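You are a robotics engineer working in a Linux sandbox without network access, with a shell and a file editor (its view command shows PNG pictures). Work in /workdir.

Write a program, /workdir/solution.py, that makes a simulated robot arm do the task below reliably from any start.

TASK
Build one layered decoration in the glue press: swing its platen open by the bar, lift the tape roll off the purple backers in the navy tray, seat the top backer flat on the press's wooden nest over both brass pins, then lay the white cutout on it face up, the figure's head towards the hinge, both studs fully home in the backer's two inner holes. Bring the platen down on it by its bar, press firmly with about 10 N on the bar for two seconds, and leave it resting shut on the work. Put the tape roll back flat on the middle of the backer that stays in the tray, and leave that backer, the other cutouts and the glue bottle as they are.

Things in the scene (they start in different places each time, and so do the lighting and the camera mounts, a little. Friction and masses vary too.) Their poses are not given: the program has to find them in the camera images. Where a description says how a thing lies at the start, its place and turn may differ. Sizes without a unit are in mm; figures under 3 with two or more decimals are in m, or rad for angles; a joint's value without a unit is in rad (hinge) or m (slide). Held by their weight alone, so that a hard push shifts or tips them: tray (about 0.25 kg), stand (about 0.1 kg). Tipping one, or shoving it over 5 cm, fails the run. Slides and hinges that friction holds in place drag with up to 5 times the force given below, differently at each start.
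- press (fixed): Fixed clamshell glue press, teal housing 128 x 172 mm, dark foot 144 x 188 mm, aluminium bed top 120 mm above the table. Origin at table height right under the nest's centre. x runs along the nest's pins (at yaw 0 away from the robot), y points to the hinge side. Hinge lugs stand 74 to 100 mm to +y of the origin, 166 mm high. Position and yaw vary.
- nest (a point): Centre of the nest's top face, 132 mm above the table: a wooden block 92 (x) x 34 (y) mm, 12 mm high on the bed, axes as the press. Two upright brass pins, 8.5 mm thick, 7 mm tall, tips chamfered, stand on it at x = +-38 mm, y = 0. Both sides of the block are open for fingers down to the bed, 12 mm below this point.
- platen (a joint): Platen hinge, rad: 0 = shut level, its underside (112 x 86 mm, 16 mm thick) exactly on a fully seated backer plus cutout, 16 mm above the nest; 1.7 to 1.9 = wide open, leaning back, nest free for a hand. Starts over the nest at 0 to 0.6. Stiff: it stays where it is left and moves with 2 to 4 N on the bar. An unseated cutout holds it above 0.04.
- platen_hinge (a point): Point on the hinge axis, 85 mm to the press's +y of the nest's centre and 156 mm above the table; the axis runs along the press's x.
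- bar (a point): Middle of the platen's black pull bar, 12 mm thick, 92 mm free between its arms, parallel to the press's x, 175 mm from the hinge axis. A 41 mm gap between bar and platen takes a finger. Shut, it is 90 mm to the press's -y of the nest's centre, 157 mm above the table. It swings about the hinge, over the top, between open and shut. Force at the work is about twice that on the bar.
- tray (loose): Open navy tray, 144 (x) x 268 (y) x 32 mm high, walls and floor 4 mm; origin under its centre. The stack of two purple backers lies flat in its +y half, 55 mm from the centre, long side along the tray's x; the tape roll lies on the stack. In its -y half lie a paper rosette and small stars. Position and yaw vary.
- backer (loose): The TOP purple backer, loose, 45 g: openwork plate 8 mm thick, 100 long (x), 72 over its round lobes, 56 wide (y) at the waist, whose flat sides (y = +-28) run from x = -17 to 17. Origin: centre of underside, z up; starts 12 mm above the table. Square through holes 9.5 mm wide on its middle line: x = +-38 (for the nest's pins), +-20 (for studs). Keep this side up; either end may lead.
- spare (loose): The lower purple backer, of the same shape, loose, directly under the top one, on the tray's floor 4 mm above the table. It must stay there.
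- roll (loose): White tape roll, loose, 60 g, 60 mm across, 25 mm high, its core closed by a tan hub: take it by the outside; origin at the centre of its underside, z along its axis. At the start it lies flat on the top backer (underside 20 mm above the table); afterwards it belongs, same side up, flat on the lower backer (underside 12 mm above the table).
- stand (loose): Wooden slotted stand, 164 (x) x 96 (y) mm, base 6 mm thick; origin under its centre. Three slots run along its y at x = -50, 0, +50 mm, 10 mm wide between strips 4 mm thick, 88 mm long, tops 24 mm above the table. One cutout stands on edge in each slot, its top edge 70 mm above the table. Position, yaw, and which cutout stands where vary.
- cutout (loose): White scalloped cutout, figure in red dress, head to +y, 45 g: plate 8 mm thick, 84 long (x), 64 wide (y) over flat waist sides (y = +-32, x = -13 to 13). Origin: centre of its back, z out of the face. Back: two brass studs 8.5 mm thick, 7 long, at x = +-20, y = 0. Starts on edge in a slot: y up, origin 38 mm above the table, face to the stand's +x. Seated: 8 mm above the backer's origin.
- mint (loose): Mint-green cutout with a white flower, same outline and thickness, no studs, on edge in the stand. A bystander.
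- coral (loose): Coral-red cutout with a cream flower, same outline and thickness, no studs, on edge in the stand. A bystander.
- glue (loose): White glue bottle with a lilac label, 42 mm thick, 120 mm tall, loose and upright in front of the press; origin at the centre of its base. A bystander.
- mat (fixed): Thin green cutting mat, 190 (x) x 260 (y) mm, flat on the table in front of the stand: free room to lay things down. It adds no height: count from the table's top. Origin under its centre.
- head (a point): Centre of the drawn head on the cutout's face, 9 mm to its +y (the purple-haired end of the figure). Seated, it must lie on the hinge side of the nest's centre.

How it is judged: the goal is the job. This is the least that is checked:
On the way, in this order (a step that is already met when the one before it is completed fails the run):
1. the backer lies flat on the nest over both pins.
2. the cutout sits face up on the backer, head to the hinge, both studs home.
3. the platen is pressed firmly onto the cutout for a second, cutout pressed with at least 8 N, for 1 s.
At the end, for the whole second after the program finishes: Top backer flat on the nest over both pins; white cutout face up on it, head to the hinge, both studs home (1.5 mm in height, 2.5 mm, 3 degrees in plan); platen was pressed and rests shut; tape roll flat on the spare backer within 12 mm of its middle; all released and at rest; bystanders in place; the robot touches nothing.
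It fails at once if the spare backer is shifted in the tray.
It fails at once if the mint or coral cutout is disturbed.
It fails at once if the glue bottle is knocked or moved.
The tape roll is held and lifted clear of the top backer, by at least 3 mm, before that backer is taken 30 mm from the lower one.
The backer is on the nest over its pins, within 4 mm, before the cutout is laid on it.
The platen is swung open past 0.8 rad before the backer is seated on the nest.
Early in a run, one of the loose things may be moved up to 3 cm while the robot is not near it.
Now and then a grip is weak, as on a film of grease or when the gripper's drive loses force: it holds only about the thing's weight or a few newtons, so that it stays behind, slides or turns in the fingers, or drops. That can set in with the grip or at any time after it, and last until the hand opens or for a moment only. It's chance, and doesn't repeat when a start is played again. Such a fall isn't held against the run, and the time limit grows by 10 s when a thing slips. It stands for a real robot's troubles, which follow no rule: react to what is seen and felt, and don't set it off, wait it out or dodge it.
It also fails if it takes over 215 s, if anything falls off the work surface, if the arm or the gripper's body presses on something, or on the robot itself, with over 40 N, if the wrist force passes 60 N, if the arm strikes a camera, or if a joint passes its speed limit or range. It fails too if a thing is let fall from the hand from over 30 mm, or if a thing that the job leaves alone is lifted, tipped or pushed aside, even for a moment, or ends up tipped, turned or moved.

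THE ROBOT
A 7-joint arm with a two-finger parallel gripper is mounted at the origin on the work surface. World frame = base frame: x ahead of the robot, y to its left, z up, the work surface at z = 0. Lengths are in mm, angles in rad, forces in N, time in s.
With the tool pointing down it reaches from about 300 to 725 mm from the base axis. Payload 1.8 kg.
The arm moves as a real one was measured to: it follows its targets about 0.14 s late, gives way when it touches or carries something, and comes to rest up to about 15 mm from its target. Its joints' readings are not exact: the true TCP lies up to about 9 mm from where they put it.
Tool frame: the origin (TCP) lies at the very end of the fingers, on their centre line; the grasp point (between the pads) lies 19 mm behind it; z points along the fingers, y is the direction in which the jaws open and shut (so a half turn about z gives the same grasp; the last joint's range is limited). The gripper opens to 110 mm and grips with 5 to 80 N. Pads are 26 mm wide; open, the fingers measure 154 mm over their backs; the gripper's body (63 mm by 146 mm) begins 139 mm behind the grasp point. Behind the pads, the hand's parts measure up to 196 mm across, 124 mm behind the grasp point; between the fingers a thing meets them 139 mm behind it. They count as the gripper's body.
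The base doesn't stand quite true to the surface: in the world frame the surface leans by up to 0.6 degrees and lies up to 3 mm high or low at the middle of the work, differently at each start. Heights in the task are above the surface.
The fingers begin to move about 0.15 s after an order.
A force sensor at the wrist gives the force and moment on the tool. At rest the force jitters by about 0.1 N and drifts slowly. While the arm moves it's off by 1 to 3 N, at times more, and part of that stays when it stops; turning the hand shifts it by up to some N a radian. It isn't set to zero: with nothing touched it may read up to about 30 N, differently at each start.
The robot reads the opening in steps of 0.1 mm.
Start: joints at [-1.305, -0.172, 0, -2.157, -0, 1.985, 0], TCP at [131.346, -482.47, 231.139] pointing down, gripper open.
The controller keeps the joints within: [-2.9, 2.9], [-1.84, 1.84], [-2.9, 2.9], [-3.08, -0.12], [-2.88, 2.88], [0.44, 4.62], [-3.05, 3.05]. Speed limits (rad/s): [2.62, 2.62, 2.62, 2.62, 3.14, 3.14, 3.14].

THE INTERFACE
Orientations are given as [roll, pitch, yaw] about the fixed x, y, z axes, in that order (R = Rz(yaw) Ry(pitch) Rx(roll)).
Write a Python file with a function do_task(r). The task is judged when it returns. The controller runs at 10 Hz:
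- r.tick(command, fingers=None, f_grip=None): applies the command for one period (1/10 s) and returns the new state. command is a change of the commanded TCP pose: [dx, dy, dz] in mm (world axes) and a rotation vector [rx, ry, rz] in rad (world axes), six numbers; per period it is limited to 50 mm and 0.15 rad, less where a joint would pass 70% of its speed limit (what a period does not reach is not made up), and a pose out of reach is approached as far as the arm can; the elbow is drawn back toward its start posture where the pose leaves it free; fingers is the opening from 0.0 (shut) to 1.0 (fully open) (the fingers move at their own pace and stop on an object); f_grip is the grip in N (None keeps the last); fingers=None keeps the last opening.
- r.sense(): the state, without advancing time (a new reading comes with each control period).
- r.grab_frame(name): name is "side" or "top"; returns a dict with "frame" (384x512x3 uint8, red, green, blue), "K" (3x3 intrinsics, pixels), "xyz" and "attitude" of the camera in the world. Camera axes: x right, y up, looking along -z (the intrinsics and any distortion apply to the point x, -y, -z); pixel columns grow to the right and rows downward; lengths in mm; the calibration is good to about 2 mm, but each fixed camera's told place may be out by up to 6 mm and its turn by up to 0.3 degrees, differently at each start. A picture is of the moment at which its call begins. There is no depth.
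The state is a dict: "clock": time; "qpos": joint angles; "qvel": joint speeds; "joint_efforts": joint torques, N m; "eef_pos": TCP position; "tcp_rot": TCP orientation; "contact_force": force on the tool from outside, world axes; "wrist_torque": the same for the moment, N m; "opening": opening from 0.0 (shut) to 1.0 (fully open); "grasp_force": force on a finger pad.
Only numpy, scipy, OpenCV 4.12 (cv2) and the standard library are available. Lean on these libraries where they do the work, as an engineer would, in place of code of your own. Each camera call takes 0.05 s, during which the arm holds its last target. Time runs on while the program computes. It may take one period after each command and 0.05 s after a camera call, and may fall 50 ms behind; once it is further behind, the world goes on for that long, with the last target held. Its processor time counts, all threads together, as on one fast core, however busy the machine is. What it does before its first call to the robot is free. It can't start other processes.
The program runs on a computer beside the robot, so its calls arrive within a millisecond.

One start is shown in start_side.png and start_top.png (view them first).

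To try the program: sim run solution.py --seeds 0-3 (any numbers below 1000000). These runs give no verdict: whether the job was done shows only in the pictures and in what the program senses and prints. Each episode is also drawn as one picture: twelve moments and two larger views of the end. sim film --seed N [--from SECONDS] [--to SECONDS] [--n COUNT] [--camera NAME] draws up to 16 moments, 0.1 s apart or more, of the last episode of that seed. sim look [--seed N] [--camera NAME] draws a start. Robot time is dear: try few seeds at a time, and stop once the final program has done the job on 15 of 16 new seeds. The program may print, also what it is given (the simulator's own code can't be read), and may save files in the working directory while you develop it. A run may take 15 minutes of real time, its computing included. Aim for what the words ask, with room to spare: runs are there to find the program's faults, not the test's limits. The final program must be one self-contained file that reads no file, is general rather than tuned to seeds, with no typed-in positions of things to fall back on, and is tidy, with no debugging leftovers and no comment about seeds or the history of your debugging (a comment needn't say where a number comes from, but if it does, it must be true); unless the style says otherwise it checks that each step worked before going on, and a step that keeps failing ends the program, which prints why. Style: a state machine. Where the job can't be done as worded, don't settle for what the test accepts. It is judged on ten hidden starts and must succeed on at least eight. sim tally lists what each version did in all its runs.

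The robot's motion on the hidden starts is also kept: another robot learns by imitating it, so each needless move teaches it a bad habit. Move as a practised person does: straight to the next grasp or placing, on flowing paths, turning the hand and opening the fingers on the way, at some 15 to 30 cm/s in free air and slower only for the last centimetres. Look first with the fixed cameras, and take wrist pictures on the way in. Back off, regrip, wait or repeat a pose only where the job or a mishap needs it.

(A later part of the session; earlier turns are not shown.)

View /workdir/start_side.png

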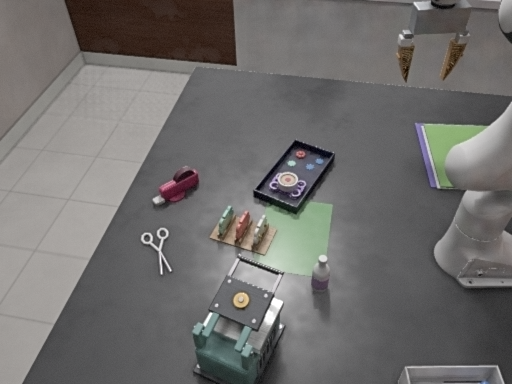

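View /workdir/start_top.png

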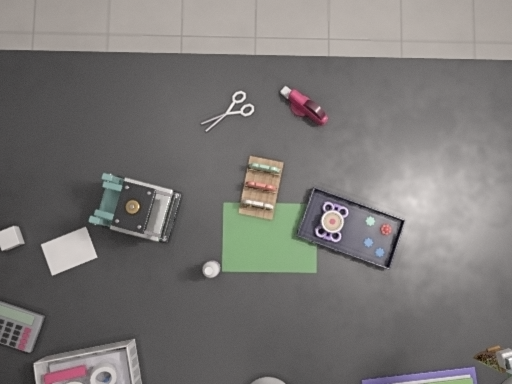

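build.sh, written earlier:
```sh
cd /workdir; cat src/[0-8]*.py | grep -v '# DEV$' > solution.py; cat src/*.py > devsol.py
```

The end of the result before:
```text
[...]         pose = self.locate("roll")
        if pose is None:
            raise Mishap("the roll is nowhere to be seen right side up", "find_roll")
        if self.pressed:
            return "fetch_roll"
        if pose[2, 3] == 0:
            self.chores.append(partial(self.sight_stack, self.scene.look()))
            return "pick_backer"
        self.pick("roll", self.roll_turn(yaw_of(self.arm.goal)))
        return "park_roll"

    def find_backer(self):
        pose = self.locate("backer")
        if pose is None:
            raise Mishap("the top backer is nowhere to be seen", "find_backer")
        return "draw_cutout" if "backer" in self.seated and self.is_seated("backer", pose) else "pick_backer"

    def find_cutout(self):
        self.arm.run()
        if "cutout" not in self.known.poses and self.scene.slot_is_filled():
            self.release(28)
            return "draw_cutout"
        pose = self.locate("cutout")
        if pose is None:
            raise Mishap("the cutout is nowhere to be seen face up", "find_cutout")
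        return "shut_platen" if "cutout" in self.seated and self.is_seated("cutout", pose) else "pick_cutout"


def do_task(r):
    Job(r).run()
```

```bash
cd /workdir && sh build.sh; wc -l solution.py; awk 'length>120{print NR": "$0}' solution.py; grep -n "LIFTING" src/*.py; grep -n "overlays" src/*.py; cat ed.py; sim tally | tail -30
```

```bash
cd /workdir && cat src/5_job.py
```

```text
1853 solution.py
224:                                   for (cover, alpha, backdrop, _, _), colour in zip(bands, colours)]) for axis in (0, 1)]
548:         return self.update(lambda x: self.camera("side", x).project(apply(self.tcp(q, x), middle)) - pixel, (0.25, 0.35))
755:     """Slides and turns (outline, value) patches over a feature map; returns their best pose and score (1 is perfect)."""
1051:             marks = [top.camera.on_plane(blob.mean(0), 12 + THICKNESS[thing]) for blob in blobs(mask(top, "red"), 3, 110)]
1348:         """The turn that takes the roll with the hand near `yaw`: where the fingers have room, or by its level diameter."""
1404:             return np.array([radius * np.cos(angle), radius * np.sin(angle), 0, 0, 0, 0.1 * share ** 0.7 * np.sin(40 * share)])
1486:         arm.add(lambda share: np.r_[bar_point(press, start + (end - start) * ease(share, ramp)) - origin, 0, 0, 0], duration)
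1721:             arm.push = np.array([0, 0, np.clip(arm.push[2] - np.clip((0.12 if firm else 0.35) * (wanted - felt), -2, 2), -36, 0)])
1772:         self.set_down(thing, apply(place, (0, 0, STUDS[thing])), yaw_of(place) + np.pi * round((yaw_of(self.arm.goal) - yaw_of(place)) / np.pi))
src/5_job.py:5:LIFTING = 180
src/5_job.py:123:            arm.stroke(top, overlap, LIFTING)
src/5_job.py:124:            moments, risen = timetable(start, top, LIFTING)
src/5_job.py:130:            moments, sunk = timetable(over, goal, LIFTING)
src/5_job.py:133:            arm.stroke(goal, min(moments[-1] - after, max(across - overlap, 0.3)), LIFTING)
src/1_vis.py:251:    overlays = [Overlay(view, shape, place(x, view)) for view in views]
src/1_vis.py:254:        for overlay in overlays:
src/1_vis.py:263:    return x, overlays
src/4_scene.py:211:        x, overlays = fit(views, PRESS, place, start, (1, 1, 1, 1, 0.015, 0.015), self.arm.pulse)
src/4_scene.py:212:        DEV.show(overlays, place, x)  # DEV
src/4_scene.py:213:        print("platen", x[5].round(3), [(round(o.match, 2), round(o.visible, 2)) for o in overlays])  # DEV
src/4_scene.py:247:                x, overlays = fit([view], ROLL_ON_STACK, place, x, (*PLANAR, 1, 1), self.arm.pulse)
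src/4_scene.py:248:            DEV.show(overlays, place, x)  # DEV
src/4_scene.py:417:            x, overlays = fit(views, STACK if beneath else shape, place, np.zeros(6), (1, 1, 1, 0.03, 0.03, 0.02),
src/4_scene.py:419:            DEV.show(overlays, place, x)  # DEV
src/4_scene.py:420:            scores = [resemblance(thing, overlay) for overlay in overlays]
class F:
    def __init__(s,n):s.n='/workdir/src/'+n;s.t=open(s.n).read()
    def r(s,a,b):
        assert s.t.count(a)>=1,a
        s.t=s.t.replace(a,b);return s
    def cut(s,a,b,new=''):
        i=s.t.index(a);j=s.t.index(b,i);s.t=s.t[:i]+new+s.t[j:];return s
    def w(s):open(s.n,'w').write(s.t)
versions 1-8: 18 runs
version 9, devsol.py: 2 runs, on seeds 2,5; peak wrist force 14 N, highest fall 0 mm, largest shift of a thing to be left alone 0 mm
version 10, devsol.py: 2 runs, on seeds 6-7; peak wrist force 14 N, highest fall 1 mm, largest shift of a thing to be left alone 0 mm
version 11, devsol.py: 1 runs, on seeds 6; peak wrist force 12 N, highest fall 0 mm, largest shift of a thing to be left alone 0 mm
version 12, devsol.py: 1 runs, on seeds 6; peak wrist force 14 N, highest fall 2 mm, largest shift of a thing to be left alone 0 mm
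version 13, devsol.py: 1 runs, on seeds 8; peak wrist force 10 N, highest fall 68 mm, largest shift of a thing to be left alone 6 mm
version 14, devsol.py: 1 runs, on seeds 8; peak wrist force 10 N, highest fall 32 mm, largest shift of a thing to be left alone 0 mm
version 15, probe2.py: 24 runs, on seeds 100-123; peak wrist force 0 N, highest fall 0 mm, largest shift of a thing to be left alone 0 mm
version 16, devsol.py: 1 runs, on seeds 8; peak wrist force 14 N, highest fall 46 mm, largest shift of a thing to be left alone 1 mm
version 17, devsol.py: 1 runs, on seeds 9; peak wrist force 17 N, highest fall 0 mm, largest shift of a thing to be left alone 0 mm
version 18, devsol.py: 4 runs, on seeds 10-13; peak wrist force 18 N, highest fall 4 mm, largest shift of a thing to be left alone 2 mm
version 19, devsol.py: 2 runs, on seeds 11-12; peak wrist force 14 N, highest fall 1 mm, largest shift of a thing to be left alone 0 mm
version 20, devsol.py: 4 runs, on seeds 14-17; peak wrist force 15 N, highest fall 1 mm, largest shift of a thing to be left alone 1 mm
The program as it stands hasn't run.
```

```text


# ---------------------------------------------------------------- the job

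LIFTING = 180
BAR_TILT, WIDE_OPEN = 0.35, 1.86
SWING_LEAD = 1.8  # how far to the press's +y of the bar's own arc the hand runs while opening, as measured
BAR_FORCE, WORK_FORCE = 10.0, 6.0  # on the bar: in all, and at least so much beyond the hinge's drag
LAY_TILT, LAY_OPENING, PINCH_DEPTH = 0.45, 94, 22
FOOT_SLIP = 10  # about how far the cutout's lower edge slides on the mat as it is let down
# For each part: its width in the jaws, the opening on the way in, the fingertips' height over its underside, the grip.
GRIPS = {"roll": (60, 80, 4, 25), "backer": (56, 72, 1.8, 35), "cutout": (64, 84, -3, 35)}
STUDS = {"roll": 0, "backer": 0, "cutout": PIN}
MOST_MISHAPS, TIME_LIMIT = 4, 205

# Points on the open hand, its pose while it lets the cutout down, and the room that this and the regrip take up.
OPEN_HAND = np.vstack([corners((-15, 15), (-y, y), (z,)) for y, z in ((49, 0), (67, -35), (82, -70), (90, -130))]
                      + [corners((-32, 32), (-74, 74), (-158,)), corners((-80, 80), (-60, 60), (-250,))])
LEANING = upright((0, -8, 35), 0, -LAY_TILT)
LAYING_ROOM = np.vstack([apply(LEANING, OPEN_HAND), OPEN_HAND @ DOWN, corners((-46, -15, 15, 46), (-48, -8, 32), (0,))])


def box_distance(points, pose, half):
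    """Plan distance to a rectangle, negative inside it."""
    beyond = abs((points[..., :2] - pose[:2, 3]) @ pose[:2, :2]) - half
    return np.linalg.norm(np.maximum(beyond, 0), axis=-1) + np.minimum(beyond.max(-1), 0)


def tilt_of(pose):
    return np.arccos(min(abs(pose[2, 2]), 1.0))


def wrist_turn(pose):
    """Roughly the last joint's angle for a hand pose."""
    return wrap(np.arctan2(pose[1, 3], pose[0, 3]) - yaw_of(pose))


class Job:
    """Each state is a method that does one step and returns the next state's name, or raises a Mishap."""

    def __init__(self, robot):
        self.known = Calibration()
        self.arm = Arm(robot, self.known)
        self.scene = Scene(robot, self.known, self.arm)
        self.in_hand = None  # the held part's pose in the tool's frame
        self.seated = {}  # for each seated part, the joints and its pose in the hand when it went home
        self.finds = Counter()  # how often each part has been looked for
        self.chores = []  # picture work that is left to be done during the next move
        self.drag, self.bar_rest = 3.0, None  # the hinge's drag at the bar, and the force read with nothing touched
        self.arc = []  # the joints along the last swing of the bar
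        self.pressed, self.felt_gap = False, 0.0

    def run(self):
        state, mishaps = "survey", Counter()
        while state != "done":
            if self.arm.state["clock"] > TIME_LIMIT:
                print(f"Stopped before {state}: out of time.")
                return
            print(f"{self.arm.state['clock']:5.1f} s  {state}")
            try:
                state = getattr(self, state)()
            except Mishap as mishap:
                mishaps[state] += 1
                self.arm.brake()
                self.chores.clear()
                if mishap.resume is None or mishaps[state] >= MOST_MISHAPS:
                    self.arm.held = None
                    self.arm.run()
                    print(f"Stopped in {state}: {mishap}.")
                    return
                print(f"         {mishap}")
                state = mishap.resume
        print("The decoration is pressed and the roll is back.")

    # ------------------------------------------------------------ room to move

    def tray(self):
        return self.known.pose("spare") @ frame((0, -55, 0))

    def obstacles(self, points, skip=None):
        """(plan distance from the points, height) of each thing on the table."""
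        known, plan = self.known, points[..., :2]
        found = [(box_distance(points, self.tray(), (78, 138)), 32),
                 (box_distance(points, known.pose("stand"), (82, 48)), 24),
                 (box_distance(points, known.pose("stand"), (56, 44)), 70),
                 (box_distance(points, known.pose("press") @ frame((0, 10, 0)), (72, 106)), 150),
                 (np.linalg.norm(plan - self.scene.glue, axis=-1) - 28, 120)]
        if skip != "roll":
            roll = known.pose("roll")
            found.append((np.linalg.norm(plan - roll[:2, 3], axis=-1) - 30, roll[2, 3] + 25))
        return found

    def clearance(self, points, skip=None):
        """Least distance from each row of points to the things on the table."""
        return np.min([np.maximum(distance, points[..., 2] - top) for distance, top in self.obstacles(points, skip)],
                      axis=(0, -1))

    def mat_spots(self, margin):
        """A grid of spots up to `margin` from the mat's edges, none too near the robot."""
        spots = apply(self.scene.mat, corners(np.arange(margin - 130, 131 - margin, 12),
                                              np.arange(margin - 95, 96 - margin, 12), (0,)))
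        return spots[np.linalg.norm(spots, axis=1) > 345]

    def travel(self, goal, hang=0.0, leave=25.0, height=0.0):
        """Goes to the goal in one rounded path: up by `leave` at least, over what is in the way, and down.

        `hang` is how far the load reaches below the fingertips.
        """
        arm = self.arm
        start, length = arm.goal, np.linalg.norm(between(arm.goal, goal)[:2])
        _, progress = timetable(start, goal)
        line = start[:3, 3] + progress[:, None] * between(start, goal)[:3]
        floor = (length > 40) * np.max([np.where(distance < 68 + top / 6, top + hang + 6, 0)
                                        for distance, top in self.obstacles(line, arm.held and arm.held[0])], axis=0)
        height = max(height, floor.max() + 12, goal[2, 3])
        climb = np.maximum((floor - start[2, 3]) * (progress * length > 12), leave * (progress * length > 2))
        rise = max(height - start[2, 3], leave) * (max(climb.max(), leave) > 0)
        top, over = raised(start, rise), raised(goal, height - goal[2, 3])
        times, progress_across = timetable(top, over)
        times, across = np.interp(progress, progress_across, times), times[-1]
        overlap = 0.25
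        if rise:
            arm.stroke(top, overlap, LIFTING)
            moments, risen = timetable(start, top, LIFTING)
            overlap = moments[-1] - max(np.max(np.interp(climb, rise * risen, moments) - times), 0.1)
        if abs(wrist_turn(over) - wrist_turn(start)) > 2.6:
            arm.stroke(nudged(top, (0, 0, (wrist_turn(start) - wrist_turn(over)) / 2)), overlap)
        arm.stroke(over, overlap)
        if height > goal[2, 3] + 0.5:
            moments, sunk = timetable(over, goal, LIFTING)
            above = (floor - goal[2, 3]) * ((1 - progress) * length > 12)
            after = max(np.max(np.interp(above, (height - goal[2, 3]) * sunk, moments) + times - across), 0.2)
            arm.stroke(goal, min(moments[-1] - after, max(across - overlap, 0.3)), LIFTING)

    def do_chores(self):
        while self.chores:
            self.chores.pop(0)()

    def head_for(self, aim, **options):
        """Sets out for aim(), does the chores on the way, and bends the path if they have changed the aim."""
        arm = self.arm
        self.travel(aim(), **options)
        self.do_chores()
        if np.linalg.norm(between(arm.goal, aim())[:3]) > 3:
            arm.stroke(aim(), overlap=arm.remaining, speed=60)

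    def step_aside(self):
        """Lifts the hand and draws it back towards the robot, so that both cameras see all the work."""
        x, y, _ = self.arm.goal[:3, 3]
        bearing = np.clip(np.arctan2(y, x), -0.6, -0.15)
        if np.hypot(x, y) > 315 or self.arm.goal[2, 3] < 205:
            self.travel(upright(rot(z=bearing) @ (310, 0, 210), bearing), leave=40, height=210)
        self.arm.run()

    # ------------------------------------------------------------ touch and grip

    def feel_down(self, depth, speed=20, threshold=2.5):
        """Creeps on down from the current goal; tells whether something was touched."""
        arm = self.arm
        duration = depth / speed
        arm.add(lambda share: np.array([0, 0, -depth * share, 0, 0, 0]), duration, overlap=0.2)
        history = []
        while arm.remaining > 0.03:
            arm.tick()
            history.append((arm.force[2], arm.integral))
            if len(history) < 3:
                continue
            rise = arm.force[2] - np.median([force for force, _ in history[-8:-2]])
            lag = arm.pose[2, 3] - arm.reference(arm.time)[2, 3]
            creeping = arm.remaining < duration - 0.15
            if rise > 7 or creeping and (rise > 2 * threshold or rise > threshold and lag > 0.3 or lag > 5):
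                arm.integral = history[-3][1]
                arm.halt(arm.reference(arm.time)[:3, 3] + (0, 0, lag))
                print("touch", arm.pose[:3, 3].round(1), round(rise, 1), round(lag, 1))  # DEV
                return True
        return False

    def descend(self, goal, tolerance, width):
        """The last stretch to a grip, narrowing the jaws at its end; stops short if a finger lands on something."""
        arm = self.arm
        arm.stroke(goal, overlap=0.4, speed=100)
        rest = arm.force[2]
        self.do_chores()
        while arm.remaining > 0.03:
            integral = arm.integral
            if arm.remaining < 0.25:
                arm.jaws = width + 10
            arm.tick()
            if arm.force[2] - rest > 7:
                arm.integral = integral
                arm.halt(arm.pose[:3, 3] + (0, 0, 1))
        arm.settle(tolerance)

    def clench(self, name, width, squeeze):
        """Closes the jaws on a thing, once more if the grip feels weak."""
        arm = self.arm
        arm.squeeze = squeeze
        for _ in range(2):
            for arm.jaws in (width + 3, width - 3):
                arm.tick()
            arm.jaws = 0
            for _ in range(8):
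                before = arm.opening
                arm.tick()
                if abs(arm.opening - before) < 0.15 and arm.opening < width + 6:
                    break
            print("clench", round(arm.opening, 1), round(arm.state["grasp_force"], 1))  # DEV
            if not max(width - 11, 2) < arm.opening < width + 3:
                raise Mishap(f"the jaws did not close on the {name}", f"find_{name}")
            if arm.state["grasp_force"] > squeeze / 2:
                break
            arm.jaws = width + 14
            arm.wait(0.4)
        arm.held = name, arm.opening

    def release(self, opening):
        arm = self.arm
        arm.held = None
        if arm.push.any():
            arm.halt()
            arm.push = arm.push * 0.4
            arm.tick()
            arm.push = np.zeros(3)
        arm.jaws = opening
        arm.wait(0.3)
        arm.yielding = RIGID
        arm.halt()

    def grip_pose(self, thing, turn):
        return self.known.pose(thing) @ flat(0, 0, GRIPS[thing][2], turn) @ frame(rotation=DOWN)

    def grasp(self, thing, turn):
        """Closes on a part that lies between the fingers and notes how it sits in them."""
        width, _, _, squeeze = GRIPS[thing]
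        self.clench(thing, width, squeeze)
        pose = np.linalg.inv(self.known.tcp(self.arm.q)) @ self.known.pose(thing)
        print("grasp", pose[:3, 3].round(2))  # DEV
        self.in_hand = frame((pose[0, 3], 0, pose[2, 3]),
                             rot(y=np.arctan2(-pose[0, 2], -pose[2, 2])) @ DOWN @ rot(z=-turn))

    def pick(self, thing, turn):
        """Takes a part from above, the jaws turned by `turn` from across its waist."""
        arm = self.arm
        self.head_for(lambda: self.grip_pose(thing, turn) @ frame((0, 0, -THICKNESS[thing] - 26)),
                      leave=max(30.0 - arm.goal[2, 3], 0.0))
        arm.run(1.0)
        arm.jaws = GRIPS[thing][1]
        arm.run(0.5)
        self.scene.sight_hand()
        self.descend(self.grip_pose(thing, turn), 2.0 if thing == "roll" else 0.8, GRIPS[thing][0])
        self.grasp(thing, turn)

    def roll_turn(self, yaw):
        """The turn that takes the roll with the hand near `yaw`: where the fingers have room, or by its level diameter."""
        roll = self.known.pose("roll")
        fingers = np.vstack([corners((-13, 13), (-y, y), (z,)) for y, z in ((42, 4), (58, 34), (74, 74))])
        yaw += max(np.arange(-1.5, 1.6, 0.3), key=lambda change: min(
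            self.clearance(apply(flat(*roll[:3, 3], yaw + change), fingers), skip="roll"), 15) - 3 * abs(change))
        if tilt_of(roll) > 0.1:
            yaw += wrap(np.arctan2(roll[1, 2], roll[0, 2]) - yaw, np.pi)
        local = roll[:3, :3].T @ (np.cos(yaw), np.sin(yaw), 0)
        return np.arctan2(local[1], local[0])

    def set_down(self, thing, position, yaw):
        """Puts the held part's origin down at a position, with the hand at `yaw`."""
        arm, known = self.arm, self.known
        hand = upright(position, yaw) @ frame(-self.in_hand[:3, 3])
        self.head_for(lambda: raised(hand, 13), hang=self.in_hand[2, 3] + STUDS[thing], leave=12)
        arm.run(0.4)
        if not self.feel_down(22):
            raise Mishap(f"there is nothing under the {thing}", None)
        pose = known.tcp(arm.q) @ self.in_hand
        known.put(thing, flat(*pose[:2, 3], position[2], yaw_of(pose)))
        self.release(GRIPS[thing][1])

    # ------------------------------------------------------------ seating a part

    def home(self, thing):
        return raised(self.known.pose("press"), NEST_TOP + PLATE * (thing == "cutout"))

    def seat_pose(self, thing):
        """Where to aim the part; across the nest and in height, where the hand felt the backer go home."""
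        if "backer" not in self.seated:
            return self.home(thing)
        q, in_hand = self.seated["backer"]
        _, y, z = (np.linalg.inv(self.home("backer")) @ self.known.tcp(q) @ in_hand)[:3, 3]
        return self.home(thing) @ frame((0, y, np.clip(z, -5, 5)))

    def seating_hand(self, thing):
        return self.seat_pose(thing) @ np.linalg.inv(self.in_hand)

    def bear_down(self):
        """Pushes the part down, letting the chamfers steer it, until it sinks no more."""
        arm = self.arm
        arm.yielding, arm.push = SOFT, np.array([0, 0, -7.0])
        heights = []
        while len(heights) < 15 and (len(heights) < 4 or heights[-3] - heights[-1] > 0.15):
            arm.halt()
            arm.tick()
            heights.append(arm.pose[2, 3])
            print("  seat", between(self.target, arm.pose).round(3), arm.force.round(1))  # DEV

    def feel_around(self):
        """Slides and twists the part in a widening spiral; tells whether it dropped in or is held from all sides."""
        arm = self.arm
        arm.yielding, arm.push = SOFT_IN_HEIGHT, np.array([0, 0, -4.0])
        integral, track = arm.integral, [arm.pose[:3, 3]]

        def spiral(share):
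            radius, angle = 6.5 * np.sqrt(share), 22 * np.sqrt(share)
< truncated lines 311-465 >
...rm, scene, known = self.arm, self.scene, self.known

        def turn():
            return yaw_of(known.pose("backer")) - 1.15 - yaw_of(known.pose("roll"))

        self.head_for(lambda: raised(self.grip_pose("roll", turn()), 50), leave=0, height=arm.goal[2, 3] * 0.45)
        arm.run(1.2)
        arm.jaws = GRIPS["roll"][1]
        arm.run(0.6)
        view = scene.sight_hand()
        before = known.pose("roll")
        sightings = scene.follow("roll", [view], before)
        if not sightings or np.linalg.norm(between(before, sightings[0][1])[:2]) > 7:
            raise Mishap("the roll is not where it was", "look_again")
        scene.record("roll", sightings, 20, fresh=False)
        arm.stroke(raised(self.grip_pose("roll", turn()), 9), overlap=0.4, speed=100)
        if not self.feel_down(24, threshold=3.5) or not known.touched(arm.q, TRAY_FLOOR + 2 * PLATE):
            raise Mishap("the backer under the roll is not at its height", "look_again")
        arm.stroke(self.grip_pose("roll", turn()))
        arm.run(0.2)
        self.grasp("roll", turn())
        self.chores.append(partial(self.take_stock, scene.look()))
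        return "park_roll"

    def take_stock(self, views):
        """Measures the open press, and finds what may have been moved since the survey."""
        scene = self.scene
        scene.record("press", scene.find_platen(views, [scene.platen]), NEST_TOP, fresh=False)
        self.learn_hinge(25)
        scene.find_glue(views)
        scene.follow_stand(views[0], reach=36)

    def sight_stack(self, views):
        sightings = self.scene.follow("backer", views, self.known.pose("backer"))
        if not sightings:
            raise Mishap("the backer is not where it was", "find_backer")
        self.scene.record("backer", sightings, PLATE)
        if self.scene.on_spare(self.known.pose("backer")):
            self.known.put("spare", raised(self.known.pose("backer"), -PLATE))

    def parking_spot(self, yaw):
        """A spot near the tray, on the mat or just beside it, that leaves room for laying the cutout."""
        spots, needed = self.mat_spots(-50), apply(self.laying_place(skip="roll"), LAYING_ROOM[LAYING_ROOM[:, 2] < 45])
        points = np.vstack([np.c_[circle(0, 0, 36), np.zeros(14)], apply(upright((0, 0, 4), yaw), OPEN_HAND)])
        room = self.clearance(spots[:, None] + points, skip="roll")
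        spared = np.linalg.norm(spots[:, None, :2] - needed[:, :2], axis=-1).min(1) - 30
        overhang = np.maximum(box_distance(spots, self.scene.mat, (100, 65)), 0)
        cost = (np.linalg.norm(spots - self.known.pose("spare")[:3, 3], axis=1) + 2 * overhang
                + 30 * np.maximum(22 - room, 0) + 15 * np.maximum(25 - spared, 0))
        print("  park", room[np.argmin(cost)].round(), spared[np.argmin(cost)].round())  # DEV
        return spots[np.argmin(cost)]

    def park_roll(self):
        yaw = yaw_of(self.known.pose("spare")) - 0.5
        self.set_down("roll", self.parking_spot(yaw), yaw)
        if self.scene.platen < 1.7:
            raise Mishap("the platen is not wide open", "open_platen")
        self.chores.append(partial(self.sight_stack, self.scene.look()))
        return "pick_backer"

    def pick_backer(self):
        backer = self.known.pose("backer")
        if abs(wrap(yaw_of(backer) - yaw_of(self.known.pose("press")))) > np.pi / 2:
            self.known.poses["backer"] = backer @ flat(0, 0, 0, np.pi)
        self.seated.pop("backer", None)
        self.pick("backer", 0)
        return "seat_backer"

    def seat_backer(self):
        self.seat("backer")
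        return "draw_cutout"

    def draw_cutout(self):
        """Pinches the white cutout by its top edge and draws it out of its slot."""
        arm, scene = self.arm, self.scene

        def grip():
            stand = self.known.pose("stand")
            return upright(apply(stand, (scene.slot, 0, 70 - PINCH_DEPTH)), yaw_of(stand) + np.pi / 2)

        self.chores.append(partial(scene.follow_stand, *scene.look("top"), reach=36))
        self.head_for(lambda: raised(grip(), PINCH_DEPTH + 24), leave=14)
        arm.run(1.2)
        arm.jaws = 28
        arm.run(0.6)
        view = scene.sight_hand()
        scene.follow_stand(view)
        self.chores.append(lambda: self.check_seated("backer", [view, *scene.look("top")]))
        self.descend(grip(), 0.8, PLATE)
        self.clench("cutout", PLATE, 25)
        return "lay_cutout"

    def laying_place(self, skip=None):
        """A place on the mat for a part: with room for the hand and the folded arm, and in the side camera's view."""
        spots, options, side = self.mat_spots(45), [], self.known.camera("side")
        press = self.known.pose("press")
        skyline = [(*self.scene.glue, 115), *apply(press, corners((-55, 0, 55), (-64,), (BED_TOP,))),
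                   *apply(platen_pose(press, WIDE_OPEN), corners((-50, 0, 50), (-BAR_RADIUS,), (0,)))]
        shadows = np.array([side.on_plane(pixel, 15) for pixel in side.project(skyline)])
        hidden = np.maximum(50 - np.linalg.norm(spots[:, None] - shadows, axis=-1).min(1), 0)
        detour = sum(np.linalg.norm(spots - self.known.pose(thing)[:3, 3], axis=1) for thing in ("stand", "press")) / 2
        to_camera = np.arctan2(spots[:, 0] - side.centre[0], side.centre[1] - spots[:, 1])
        for turn in np.arange(-0.05, 1.1, 0.15):
            room = self.clearance(spots[:, None] + LAYING_ROOM @ rot(z=turn).T, skip)
            wrist = np.linalg.norm((spots + rot(z=turn) @ apply(LEANING, (0, 0, -TOOL)))[:, :2], axis=1)
            screened = np.maximum(0.45 - abs(turn - to_camera), 0)
            cost = (detour + 100 * abs(turn - 0.7) + 500 * screened + 3 * hidden
                    + 20 * np.maximum(25 - room, 0) + 20 * np.maximum(340 - wrist, 0))
            best = np.argmin(cost)
            options.append((cost[best], room[best], turn, *spots[best]))
        _, room, turn, *spot = min(options)
        print("  lay", np.round(min(options), 2))  # DEV
        if room < 2:
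            raise Mishap("there is no room on the mat", None)
        return flat(*spot, turn)

    def lay_cutout(self):
        """Leans the cutout's lower edge on the mat and lets it down on its back along the opening finger."""
        arm, place = self.arm, self.laying_place()
        yaw, reach = yaw_of(place), 64 - PINCH_DEPTH
        leaning = upright(apply(place, (0, -32, 0)), yaw, -LAY_TILT) @ frame((0, PLATE / 2, -reach))
        self.travel(raised(leaning, 13), hang=reach, leave=50)
        arm.run(0.4)
        if not self.feel_down(24, threshold=2.0):
            raise Mishap("there is nothing under the cutout", None)
        place = place @ frame((0, (leaning[2, 3] - arm.pose[2, 3]) * np.tan(LAY_TILT) - FOOT_SLIP, PIN))
        self.known.put("cutout", place)
        arm.held = None
        arm.stroke(arm.goal @ frame((0, -11, 0)), speed=20)
        for arm.jaws in np.linspace(16, LAY_OPENING, 8):
            arm.tick()
        arm.stroke(upright(apply(place, (0, 4, PLATE + 12)), yaw), overlap=0.2)
        arm.run(0.3)
        sightings = self.scene.follow("cutout", [self.scene.sight_hand()], place, spread=(-8, 0, 8))
        if not sightings:
            self.finds["cutout"] += 1
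            raise Mishap("the cutout does not lie where it was laid", "find_cutout")
        self.scene.record("cutout", sightings, PLATE)
        self.descend(self.grip_pose("cutout", 0), 0.8, GRIPS["cutout"][0])
        self.grasp("cutout", 0)
        return "seat_cutout"

    def pick_cutout(self):
        def strain(turn):
            seating = self.seat_pose("cutout") @ flat(0, 0, 0, turn)
            return max(abs(wrist_turn(self.grip_pose("cutout", turn))), abs(wrist_turn(seating)))

        self.seated.pop("cutout", None)
        self.pick("cutout", min((0, np.pi), key=strain))
        return "seat_cutout"

    def seat_cutout(self):
        self.seat("cutout")
        return "shut_platen"

    def shut_platen(self):
        grip = self.reach_for_bar(19)
        view = self.scene.sight_hand()
        if self.scene.platen > 1.6:
            self.chores.append(lambda: self.check_seated("cutout", [view, *self.scene.look("top")]))
        self.take_bar(grip())
        self.swing(0.0, 19)
        return "press"

    def press(self):
        """Bears on the bar until it has stood still under the full force for two seconds."""
        arm = self.arm
        wanted, firm = max(BAR_FORCE, self.drag + WORK_FORCE), 0
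        arm.yielding = LIMP
        for _ in range(60):
            height, felt = arm.pose[2, 3], (arm.force - self.bar_rest)[2]
            arm.halt()
            arm.push = np.array([0, 0, np.clip(arm.push[2] - np.clip((0.12 if firm else 0.35) * (wanted - felt), -2, 2), -36, 0)])
            arm.tick()
            print("  press", felt.round(1), arm.push.round(1), arm.pose[:3, 3].round(1), self.bar_angle(19).round(3))  # DEV
            firm = firm + 1 if felt > wanted - (1.8 if firm else 0.8) and abs(arm.pose[2, 3] - height) < 0.3 else 0
            if self.bar_angle(19) < -0.12:
                raise Mishap("the fingers slide down the bar", "find_bar")
            if firm >= 2 / PERIOD:
                print(f"         pressed with {felt:.1f} N, the hinge's drag being {self.drag:.1f} N")
                self.pressed, self.felt_gap, self.scene.platen = True, max(self.bar_angle(19), 0), 0.0
                self.leave_bar()
                self.chores.append(partial(self.scene.follow_spare, *self.scene.look("top")))
                return "fetch_roll"
        raise Mishap("the bar does not take the force", "find_bar")

    def fetch_roll(self):
        scene, known = self.scene, self.known
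        self.pick("roll", self.roll_turn(yaw_of(known.pose("spare")) - 0.5))
        self.chores.append(partial(scene.find_platen, scene.look(), [0.0]))
        return "return_roll"

    def return_roll(self):
        arm, scene = self.arm, self.scene
        home = raised(self.known.pose("spare"), PLATE)
        self.set_down("roll", home[:3, 3], yaw_of(home) - 0.5)
        arm.stroke(raised(arm.goal, 70))
        arm.run()
        sightings = scene.follow("roll", scene.look("side"), home)
        if not sightings or np.linalg.norm(between(home, sightings[0][1])[:2]) > 8:
            raise Mishap("the roll does not lie on the middle of the spare", "find_roll")
        if (scene.platen + self.felt_gap) / 2 > 0.035:
            self.pressed = False
            raise Mishap("the platen does not rest shut", "open_platen")
        return "done"

    # ------------------------------------------------------------ states: after a mishap

    def look_again(self):
        self.step_aside()
        self.scene.find_stack(self.scene.look(), again=True)
        return "lift_roll"

    def find_bar(self):
        arm, scene = self.arm, self.scene
        self.leave_bar()
        arm.stroke(moved(arm.goal, np.array([0, -150, 30, 0, 0, 0])), overlap=0.3)
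        arm.run()
        scene.find_platen(scene.look(), np.arange(0, 1.95, 0.1))
        return "shut_platen" if "cutout" in self.seated else "open_platen"

    def regrip(self):
        """Lays a part that will not go home on the mat, to take it afresh."""
        thing, place = self.arm.held[0], self.laying_place()
        self.set_down(thing, apply(place, (0, 0, STUDS[thing])), yaw_of(place) + np.pi * round((yaw_of(self.arm.goal) - yaw_of(place)) / np.pi))
        self.finds[thing] = 0
        return f"find_{thing}"

    def look_below(self, thing):
        """Tells whether a part has stayed under the hand; only one such look is trusted before a full search."""
        arm, known = self.arm, self.known
        self.finds[thing] += 1
        if self.finds[thing] > 1 or thing not in known.poses:
            return False
        offset = between(known.pose(thing), arm.pose)
        if np.linalg.norm(offset[:2]) > 45 or offset[2] > 90:
            return False
        sightings = self.scene.follow(thing, self.scene.look("side"), known.pose(thing))
        if sightings:
            self.scene.record(thing, sightings, PLATE)
        return bool(sightings)

    def locate(self, thing):
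        """Opens the hand and looks for a part, from out of the way if need be; files and returns its pose."""
        arm, known = self.arm, self.known
        arm.run()
        if arm.jaws == 0 and arm.opening > 3:
            self.release(arm.opening + 12)
        if self.look_below(thing):
            return known.pose(thing)
        self.step_aside()
        views = self.scene.look()
        pose = self.scene.search(thing, views)
        if pose is None:
            return None
        if tilt_of(pose) > 0.8 or not 300 < np.linalg.norm(pose[:2, 3]) < 725:
            raise Mishap(f"the {thing} lies where the hand cannot take it", None)
        known.put(thing, self.bedded(thing, pose))
        sightings = self.scene.follow(thing, views, known.pose(thing)) if tilt_of(known.pose(thing)) < 0.01 else []
        if len(sightings) == 2:
            self.scene.record(thing, sightings, THICKNESS[thing])
        return known.pose(thing)

    def bedded(self, thing, pose):
        """The seen pose, levelled on to the surface under it if it is nearly so."""
        if box_distance(pose[:3, 3], self.tray(), (72, 134)) < 0:
            levels = TRAY_FLOOR + PLATE * np.arange(3)
        elif box_distance(pose[:3, 3], self.known.pose("press"), (67, 64)) < 0:
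            levels = np.array([BED_TOP, NEST_TOP, NEST_TOP + PLATE])
        else:
            levels = np.zeros(1)
        levels = np.r_[levels + STUDS[thing], levels[2:]]
        level = levels[np.argmin(abs(levels - pose[2, 3]))]
        return flat(*pose[:2, 3], level, yaw_of(pose)) if tilt_of(pose) < 0.16 and abs(level - pose[2, 3]) < 5 else pose

    def find_roll(self):
        pose = self.locate("roll")
        if pose is None:
            raise Mishap("the roll is nowhere to be seen right side up", "find_roll")
        if self.pressed:
            return "fetch_roll"
        if pose[2, 3] == 0:
            self.chores.append(partial(self.sight_stack, self.scene.look()))
            return "pick_backer"
        self.pick("roll", self.roll_turn(yaw_of(self.arm.goal)))
        return "park_roll"

    def find_backer(self):
        pose = self.locate("backer")
        if pose is None:
            raise Mishap("the top backer is nowhere to be seen", "find_backer")
        return "draw_cutout" if "backer" in self.seated and self.is_seated("backer", pose) else "pick_backer"

    def find_cutout(self):
        self.arm.run()
        if "cutout" not in self.known.poses and self.scene.slot_is_filled():
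            self.release(28)
            return "draw_cutout"
        pose = self.locate("cutout")
        if pose is None:
            raise Mishap("the cutout is nowhere to be seen face up", "find_cutout")
        return "shut_platen" if "cutout" in self.seated and self.is_seated("cutout", pose) else "pick_cutout"


def do_task(r):
    Job(r).run()
```

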